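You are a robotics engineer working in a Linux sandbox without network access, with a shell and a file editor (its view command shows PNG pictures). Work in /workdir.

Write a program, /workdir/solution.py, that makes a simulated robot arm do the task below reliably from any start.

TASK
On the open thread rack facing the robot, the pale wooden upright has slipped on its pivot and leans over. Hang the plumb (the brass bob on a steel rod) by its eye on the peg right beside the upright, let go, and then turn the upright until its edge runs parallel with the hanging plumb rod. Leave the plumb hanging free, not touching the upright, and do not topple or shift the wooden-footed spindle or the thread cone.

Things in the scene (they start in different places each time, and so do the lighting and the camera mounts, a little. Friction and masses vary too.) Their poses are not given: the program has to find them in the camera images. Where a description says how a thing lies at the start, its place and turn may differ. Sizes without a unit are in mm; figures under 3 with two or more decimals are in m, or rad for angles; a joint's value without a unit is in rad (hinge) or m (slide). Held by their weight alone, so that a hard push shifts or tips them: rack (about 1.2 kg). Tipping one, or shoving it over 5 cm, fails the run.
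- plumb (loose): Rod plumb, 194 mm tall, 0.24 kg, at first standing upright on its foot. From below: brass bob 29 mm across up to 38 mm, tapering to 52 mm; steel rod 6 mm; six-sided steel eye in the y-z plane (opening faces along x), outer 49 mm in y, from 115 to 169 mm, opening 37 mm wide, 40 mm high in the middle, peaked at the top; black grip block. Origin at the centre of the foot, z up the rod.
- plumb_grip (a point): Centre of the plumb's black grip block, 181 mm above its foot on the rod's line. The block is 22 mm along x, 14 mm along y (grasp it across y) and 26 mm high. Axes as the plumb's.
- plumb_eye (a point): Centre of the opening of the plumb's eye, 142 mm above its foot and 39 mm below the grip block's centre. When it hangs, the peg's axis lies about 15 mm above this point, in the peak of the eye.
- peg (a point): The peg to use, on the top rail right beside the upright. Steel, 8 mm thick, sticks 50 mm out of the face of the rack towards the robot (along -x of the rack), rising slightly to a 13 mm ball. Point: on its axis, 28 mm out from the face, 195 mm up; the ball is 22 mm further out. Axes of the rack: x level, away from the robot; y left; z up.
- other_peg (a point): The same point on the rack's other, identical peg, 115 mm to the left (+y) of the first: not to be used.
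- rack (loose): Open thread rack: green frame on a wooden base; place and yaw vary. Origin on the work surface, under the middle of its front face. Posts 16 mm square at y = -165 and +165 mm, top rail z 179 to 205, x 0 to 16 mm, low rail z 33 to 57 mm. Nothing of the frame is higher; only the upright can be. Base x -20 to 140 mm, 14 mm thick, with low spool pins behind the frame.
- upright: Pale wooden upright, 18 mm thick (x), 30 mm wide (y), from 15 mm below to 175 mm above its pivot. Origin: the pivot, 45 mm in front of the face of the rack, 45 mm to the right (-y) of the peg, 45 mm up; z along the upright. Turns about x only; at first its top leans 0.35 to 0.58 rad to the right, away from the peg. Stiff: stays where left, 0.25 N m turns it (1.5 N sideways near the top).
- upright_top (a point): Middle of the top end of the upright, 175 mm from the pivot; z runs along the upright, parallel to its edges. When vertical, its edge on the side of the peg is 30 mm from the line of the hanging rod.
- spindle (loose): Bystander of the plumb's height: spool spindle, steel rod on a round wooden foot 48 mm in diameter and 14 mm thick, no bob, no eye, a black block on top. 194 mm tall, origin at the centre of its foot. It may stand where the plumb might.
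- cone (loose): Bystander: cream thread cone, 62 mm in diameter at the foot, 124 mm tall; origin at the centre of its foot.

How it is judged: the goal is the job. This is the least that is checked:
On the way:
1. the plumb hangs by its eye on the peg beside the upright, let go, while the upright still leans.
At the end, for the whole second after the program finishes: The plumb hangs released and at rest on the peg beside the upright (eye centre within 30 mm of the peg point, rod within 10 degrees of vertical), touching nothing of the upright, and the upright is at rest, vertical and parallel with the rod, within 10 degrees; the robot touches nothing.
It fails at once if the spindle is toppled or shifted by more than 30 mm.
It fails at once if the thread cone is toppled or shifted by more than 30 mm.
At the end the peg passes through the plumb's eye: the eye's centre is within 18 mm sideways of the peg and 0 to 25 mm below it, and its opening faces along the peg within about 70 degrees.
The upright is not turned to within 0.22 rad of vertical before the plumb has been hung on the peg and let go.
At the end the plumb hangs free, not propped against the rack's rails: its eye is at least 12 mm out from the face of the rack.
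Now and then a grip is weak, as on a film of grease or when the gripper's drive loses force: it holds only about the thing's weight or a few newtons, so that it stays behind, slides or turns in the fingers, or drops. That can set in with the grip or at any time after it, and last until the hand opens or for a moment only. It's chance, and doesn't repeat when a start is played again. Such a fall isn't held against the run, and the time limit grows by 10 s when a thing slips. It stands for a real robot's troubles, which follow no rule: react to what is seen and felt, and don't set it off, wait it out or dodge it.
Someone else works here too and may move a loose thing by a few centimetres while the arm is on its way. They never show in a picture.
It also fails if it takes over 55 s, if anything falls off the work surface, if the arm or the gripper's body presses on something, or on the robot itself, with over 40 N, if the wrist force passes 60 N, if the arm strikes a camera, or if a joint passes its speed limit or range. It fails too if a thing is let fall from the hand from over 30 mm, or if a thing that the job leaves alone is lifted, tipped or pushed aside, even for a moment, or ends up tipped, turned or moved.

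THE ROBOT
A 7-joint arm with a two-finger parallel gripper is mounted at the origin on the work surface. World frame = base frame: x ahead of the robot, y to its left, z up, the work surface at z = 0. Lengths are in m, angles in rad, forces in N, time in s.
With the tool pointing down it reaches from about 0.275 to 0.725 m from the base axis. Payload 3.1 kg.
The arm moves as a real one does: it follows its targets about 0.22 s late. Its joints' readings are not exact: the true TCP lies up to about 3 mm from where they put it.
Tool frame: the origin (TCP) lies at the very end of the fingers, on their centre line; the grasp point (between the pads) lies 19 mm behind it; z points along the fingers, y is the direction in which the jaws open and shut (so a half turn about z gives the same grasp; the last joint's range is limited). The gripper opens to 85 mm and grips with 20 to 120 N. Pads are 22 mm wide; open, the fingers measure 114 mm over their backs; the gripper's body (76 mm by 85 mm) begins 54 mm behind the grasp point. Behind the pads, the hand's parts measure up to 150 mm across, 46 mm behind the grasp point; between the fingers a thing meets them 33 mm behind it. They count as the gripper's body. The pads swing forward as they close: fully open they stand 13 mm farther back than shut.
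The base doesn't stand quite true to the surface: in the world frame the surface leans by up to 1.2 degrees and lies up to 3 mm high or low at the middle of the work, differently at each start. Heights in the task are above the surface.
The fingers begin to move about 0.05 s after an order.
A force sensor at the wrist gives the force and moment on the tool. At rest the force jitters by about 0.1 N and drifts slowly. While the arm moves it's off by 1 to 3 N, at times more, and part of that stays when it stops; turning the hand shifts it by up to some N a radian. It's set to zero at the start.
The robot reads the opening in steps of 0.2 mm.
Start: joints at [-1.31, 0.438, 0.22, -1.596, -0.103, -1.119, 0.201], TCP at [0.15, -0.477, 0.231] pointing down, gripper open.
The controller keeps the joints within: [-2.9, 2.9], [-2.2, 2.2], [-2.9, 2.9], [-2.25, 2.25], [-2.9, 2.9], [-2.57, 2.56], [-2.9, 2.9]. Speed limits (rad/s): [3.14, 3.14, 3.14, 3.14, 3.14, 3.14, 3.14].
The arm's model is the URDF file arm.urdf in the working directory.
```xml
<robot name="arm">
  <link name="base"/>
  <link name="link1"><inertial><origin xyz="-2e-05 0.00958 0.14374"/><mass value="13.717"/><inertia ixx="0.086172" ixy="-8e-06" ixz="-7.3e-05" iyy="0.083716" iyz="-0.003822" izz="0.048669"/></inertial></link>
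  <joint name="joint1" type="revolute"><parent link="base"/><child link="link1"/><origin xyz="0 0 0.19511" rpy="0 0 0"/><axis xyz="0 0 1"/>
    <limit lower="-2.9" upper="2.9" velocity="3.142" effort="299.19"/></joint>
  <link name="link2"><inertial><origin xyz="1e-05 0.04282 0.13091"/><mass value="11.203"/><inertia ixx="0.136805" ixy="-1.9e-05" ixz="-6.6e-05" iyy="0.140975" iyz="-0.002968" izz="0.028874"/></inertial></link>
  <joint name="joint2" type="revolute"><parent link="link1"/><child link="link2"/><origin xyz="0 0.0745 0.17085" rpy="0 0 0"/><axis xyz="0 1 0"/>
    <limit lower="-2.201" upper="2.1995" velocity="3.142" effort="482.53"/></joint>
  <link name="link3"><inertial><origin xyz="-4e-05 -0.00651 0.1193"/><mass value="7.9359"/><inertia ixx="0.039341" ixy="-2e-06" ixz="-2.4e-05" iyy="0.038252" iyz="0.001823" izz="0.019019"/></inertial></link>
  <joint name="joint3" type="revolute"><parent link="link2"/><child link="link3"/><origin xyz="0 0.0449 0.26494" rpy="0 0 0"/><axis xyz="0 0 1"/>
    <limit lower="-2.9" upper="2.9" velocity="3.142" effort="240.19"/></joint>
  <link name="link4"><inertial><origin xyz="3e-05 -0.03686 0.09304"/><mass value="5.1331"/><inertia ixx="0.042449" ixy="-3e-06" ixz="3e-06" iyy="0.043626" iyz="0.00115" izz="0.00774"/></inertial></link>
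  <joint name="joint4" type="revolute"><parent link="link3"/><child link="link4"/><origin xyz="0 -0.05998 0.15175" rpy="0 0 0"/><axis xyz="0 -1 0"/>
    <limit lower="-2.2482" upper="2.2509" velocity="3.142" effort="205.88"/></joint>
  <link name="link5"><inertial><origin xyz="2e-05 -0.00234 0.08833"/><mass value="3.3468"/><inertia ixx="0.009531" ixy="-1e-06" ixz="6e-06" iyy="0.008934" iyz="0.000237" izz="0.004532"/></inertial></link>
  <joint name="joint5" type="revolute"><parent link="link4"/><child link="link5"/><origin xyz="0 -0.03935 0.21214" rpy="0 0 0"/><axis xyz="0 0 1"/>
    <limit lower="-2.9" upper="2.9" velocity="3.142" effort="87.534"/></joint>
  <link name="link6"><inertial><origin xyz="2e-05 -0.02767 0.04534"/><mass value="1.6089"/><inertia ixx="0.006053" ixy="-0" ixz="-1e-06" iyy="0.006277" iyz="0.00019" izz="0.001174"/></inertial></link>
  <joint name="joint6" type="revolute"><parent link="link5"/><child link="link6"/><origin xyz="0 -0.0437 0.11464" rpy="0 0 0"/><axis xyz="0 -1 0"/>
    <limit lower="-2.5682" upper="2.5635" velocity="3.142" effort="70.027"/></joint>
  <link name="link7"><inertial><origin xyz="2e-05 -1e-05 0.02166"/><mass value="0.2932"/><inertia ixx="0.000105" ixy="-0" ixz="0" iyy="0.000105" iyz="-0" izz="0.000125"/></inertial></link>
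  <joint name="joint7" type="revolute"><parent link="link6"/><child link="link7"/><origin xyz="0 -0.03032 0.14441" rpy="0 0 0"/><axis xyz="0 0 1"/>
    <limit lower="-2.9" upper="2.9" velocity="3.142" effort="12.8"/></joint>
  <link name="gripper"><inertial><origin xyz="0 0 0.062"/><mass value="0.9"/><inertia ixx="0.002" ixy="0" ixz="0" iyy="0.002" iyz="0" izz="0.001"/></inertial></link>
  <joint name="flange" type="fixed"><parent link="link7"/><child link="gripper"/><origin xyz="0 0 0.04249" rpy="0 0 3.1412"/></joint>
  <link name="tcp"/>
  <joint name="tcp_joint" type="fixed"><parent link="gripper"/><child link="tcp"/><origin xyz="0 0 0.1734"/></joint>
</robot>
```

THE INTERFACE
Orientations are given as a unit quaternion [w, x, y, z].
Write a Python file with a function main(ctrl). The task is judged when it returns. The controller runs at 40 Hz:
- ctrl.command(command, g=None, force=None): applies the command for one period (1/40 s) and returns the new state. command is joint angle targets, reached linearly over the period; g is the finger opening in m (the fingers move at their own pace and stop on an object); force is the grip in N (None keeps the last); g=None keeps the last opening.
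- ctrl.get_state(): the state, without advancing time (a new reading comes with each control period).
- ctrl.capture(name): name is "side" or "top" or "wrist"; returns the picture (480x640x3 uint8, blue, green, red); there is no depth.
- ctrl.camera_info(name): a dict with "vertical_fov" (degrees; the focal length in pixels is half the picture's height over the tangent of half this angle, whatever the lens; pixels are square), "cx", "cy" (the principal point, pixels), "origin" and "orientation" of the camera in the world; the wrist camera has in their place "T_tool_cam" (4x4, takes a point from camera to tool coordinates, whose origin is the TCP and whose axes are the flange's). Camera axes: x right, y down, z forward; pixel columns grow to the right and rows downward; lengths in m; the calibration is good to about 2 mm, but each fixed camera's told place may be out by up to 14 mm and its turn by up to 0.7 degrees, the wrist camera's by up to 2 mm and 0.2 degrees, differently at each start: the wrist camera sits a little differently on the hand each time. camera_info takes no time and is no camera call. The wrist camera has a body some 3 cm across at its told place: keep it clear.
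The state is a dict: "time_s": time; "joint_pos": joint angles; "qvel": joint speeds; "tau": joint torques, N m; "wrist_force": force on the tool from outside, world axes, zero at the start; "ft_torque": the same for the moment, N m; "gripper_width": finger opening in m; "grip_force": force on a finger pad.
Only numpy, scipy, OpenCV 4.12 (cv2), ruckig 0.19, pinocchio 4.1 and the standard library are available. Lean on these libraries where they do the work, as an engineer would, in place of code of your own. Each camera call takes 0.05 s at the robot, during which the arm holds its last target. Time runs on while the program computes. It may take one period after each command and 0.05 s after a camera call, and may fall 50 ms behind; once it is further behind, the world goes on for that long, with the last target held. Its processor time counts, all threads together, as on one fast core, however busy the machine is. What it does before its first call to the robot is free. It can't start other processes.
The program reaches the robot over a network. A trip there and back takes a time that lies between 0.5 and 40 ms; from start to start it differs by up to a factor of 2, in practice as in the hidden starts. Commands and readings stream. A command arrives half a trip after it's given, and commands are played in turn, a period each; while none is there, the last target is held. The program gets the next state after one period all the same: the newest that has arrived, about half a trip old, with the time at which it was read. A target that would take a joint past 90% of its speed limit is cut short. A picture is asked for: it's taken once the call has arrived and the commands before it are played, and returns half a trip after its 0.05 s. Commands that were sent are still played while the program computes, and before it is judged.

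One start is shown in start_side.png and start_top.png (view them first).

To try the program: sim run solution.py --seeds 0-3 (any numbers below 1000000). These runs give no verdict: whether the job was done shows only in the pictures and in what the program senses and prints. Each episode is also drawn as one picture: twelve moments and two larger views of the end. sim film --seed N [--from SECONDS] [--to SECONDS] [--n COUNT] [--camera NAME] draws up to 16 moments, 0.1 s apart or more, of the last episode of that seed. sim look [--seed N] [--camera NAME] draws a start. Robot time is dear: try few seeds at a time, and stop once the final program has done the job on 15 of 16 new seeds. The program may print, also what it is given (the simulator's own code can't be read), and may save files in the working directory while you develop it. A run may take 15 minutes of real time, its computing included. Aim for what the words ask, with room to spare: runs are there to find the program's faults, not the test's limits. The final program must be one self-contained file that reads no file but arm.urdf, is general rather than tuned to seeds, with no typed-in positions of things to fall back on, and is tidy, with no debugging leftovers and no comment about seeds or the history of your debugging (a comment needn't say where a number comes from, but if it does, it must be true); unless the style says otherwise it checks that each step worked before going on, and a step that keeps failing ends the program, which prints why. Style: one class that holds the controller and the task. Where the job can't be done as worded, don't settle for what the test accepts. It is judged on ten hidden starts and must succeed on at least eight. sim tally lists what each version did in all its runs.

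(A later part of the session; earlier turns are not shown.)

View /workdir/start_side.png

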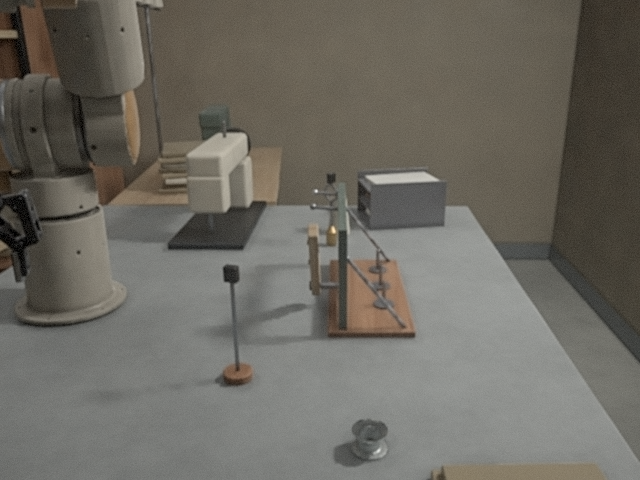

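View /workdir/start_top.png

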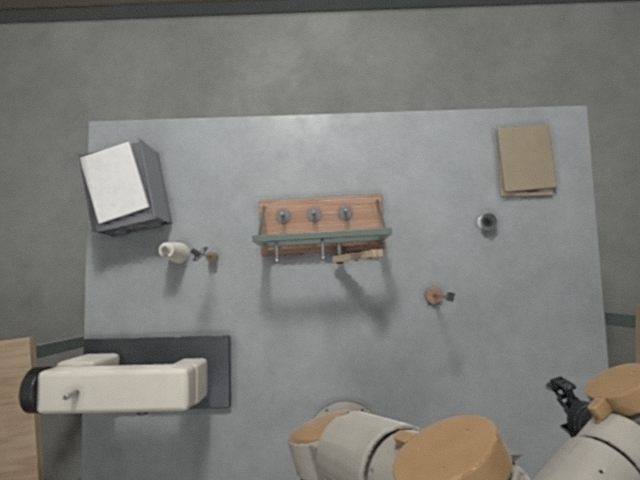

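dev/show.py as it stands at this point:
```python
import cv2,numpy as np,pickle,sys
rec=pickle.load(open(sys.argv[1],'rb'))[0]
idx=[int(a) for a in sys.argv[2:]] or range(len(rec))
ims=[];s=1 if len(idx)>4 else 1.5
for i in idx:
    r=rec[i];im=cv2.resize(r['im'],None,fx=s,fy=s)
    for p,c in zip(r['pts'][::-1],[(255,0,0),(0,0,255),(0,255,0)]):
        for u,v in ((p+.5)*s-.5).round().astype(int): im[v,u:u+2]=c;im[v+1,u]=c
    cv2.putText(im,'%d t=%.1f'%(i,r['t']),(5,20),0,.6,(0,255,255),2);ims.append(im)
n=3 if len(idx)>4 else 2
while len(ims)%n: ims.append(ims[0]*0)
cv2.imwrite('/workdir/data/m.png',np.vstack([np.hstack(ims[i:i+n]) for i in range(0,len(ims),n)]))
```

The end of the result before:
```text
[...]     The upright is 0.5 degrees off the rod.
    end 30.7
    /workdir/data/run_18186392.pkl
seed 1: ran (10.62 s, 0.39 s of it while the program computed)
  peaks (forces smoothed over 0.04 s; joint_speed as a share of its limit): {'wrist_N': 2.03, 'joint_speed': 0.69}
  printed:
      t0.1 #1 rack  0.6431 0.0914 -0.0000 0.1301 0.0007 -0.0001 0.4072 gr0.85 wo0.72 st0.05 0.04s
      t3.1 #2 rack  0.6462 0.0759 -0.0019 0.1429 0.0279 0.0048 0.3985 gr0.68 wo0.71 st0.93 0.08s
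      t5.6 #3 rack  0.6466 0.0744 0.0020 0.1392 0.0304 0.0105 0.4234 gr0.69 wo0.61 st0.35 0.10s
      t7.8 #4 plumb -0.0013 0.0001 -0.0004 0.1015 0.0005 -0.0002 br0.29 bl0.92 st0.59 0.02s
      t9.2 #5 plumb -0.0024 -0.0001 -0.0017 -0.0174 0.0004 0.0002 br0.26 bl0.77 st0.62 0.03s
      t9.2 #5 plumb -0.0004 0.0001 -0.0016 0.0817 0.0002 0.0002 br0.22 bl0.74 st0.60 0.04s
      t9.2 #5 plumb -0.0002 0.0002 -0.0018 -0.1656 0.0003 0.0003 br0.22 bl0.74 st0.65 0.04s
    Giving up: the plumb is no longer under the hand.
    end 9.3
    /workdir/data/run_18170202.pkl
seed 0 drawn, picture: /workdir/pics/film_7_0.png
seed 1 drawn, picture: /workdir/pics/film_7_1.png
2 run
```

View /workdir/pics/film_7_0.png

```bash
cd /workdir; python3 dev/show.py data/run_18170202.pkl 2 3 4 5; cp data/m.png data/m2.png; python3 dev/show.py data/run_18186392.pkl 2 3 4 5 6 8 9 10 11
```

View /workdir/data/m.png

View /workdir/data/m2.png

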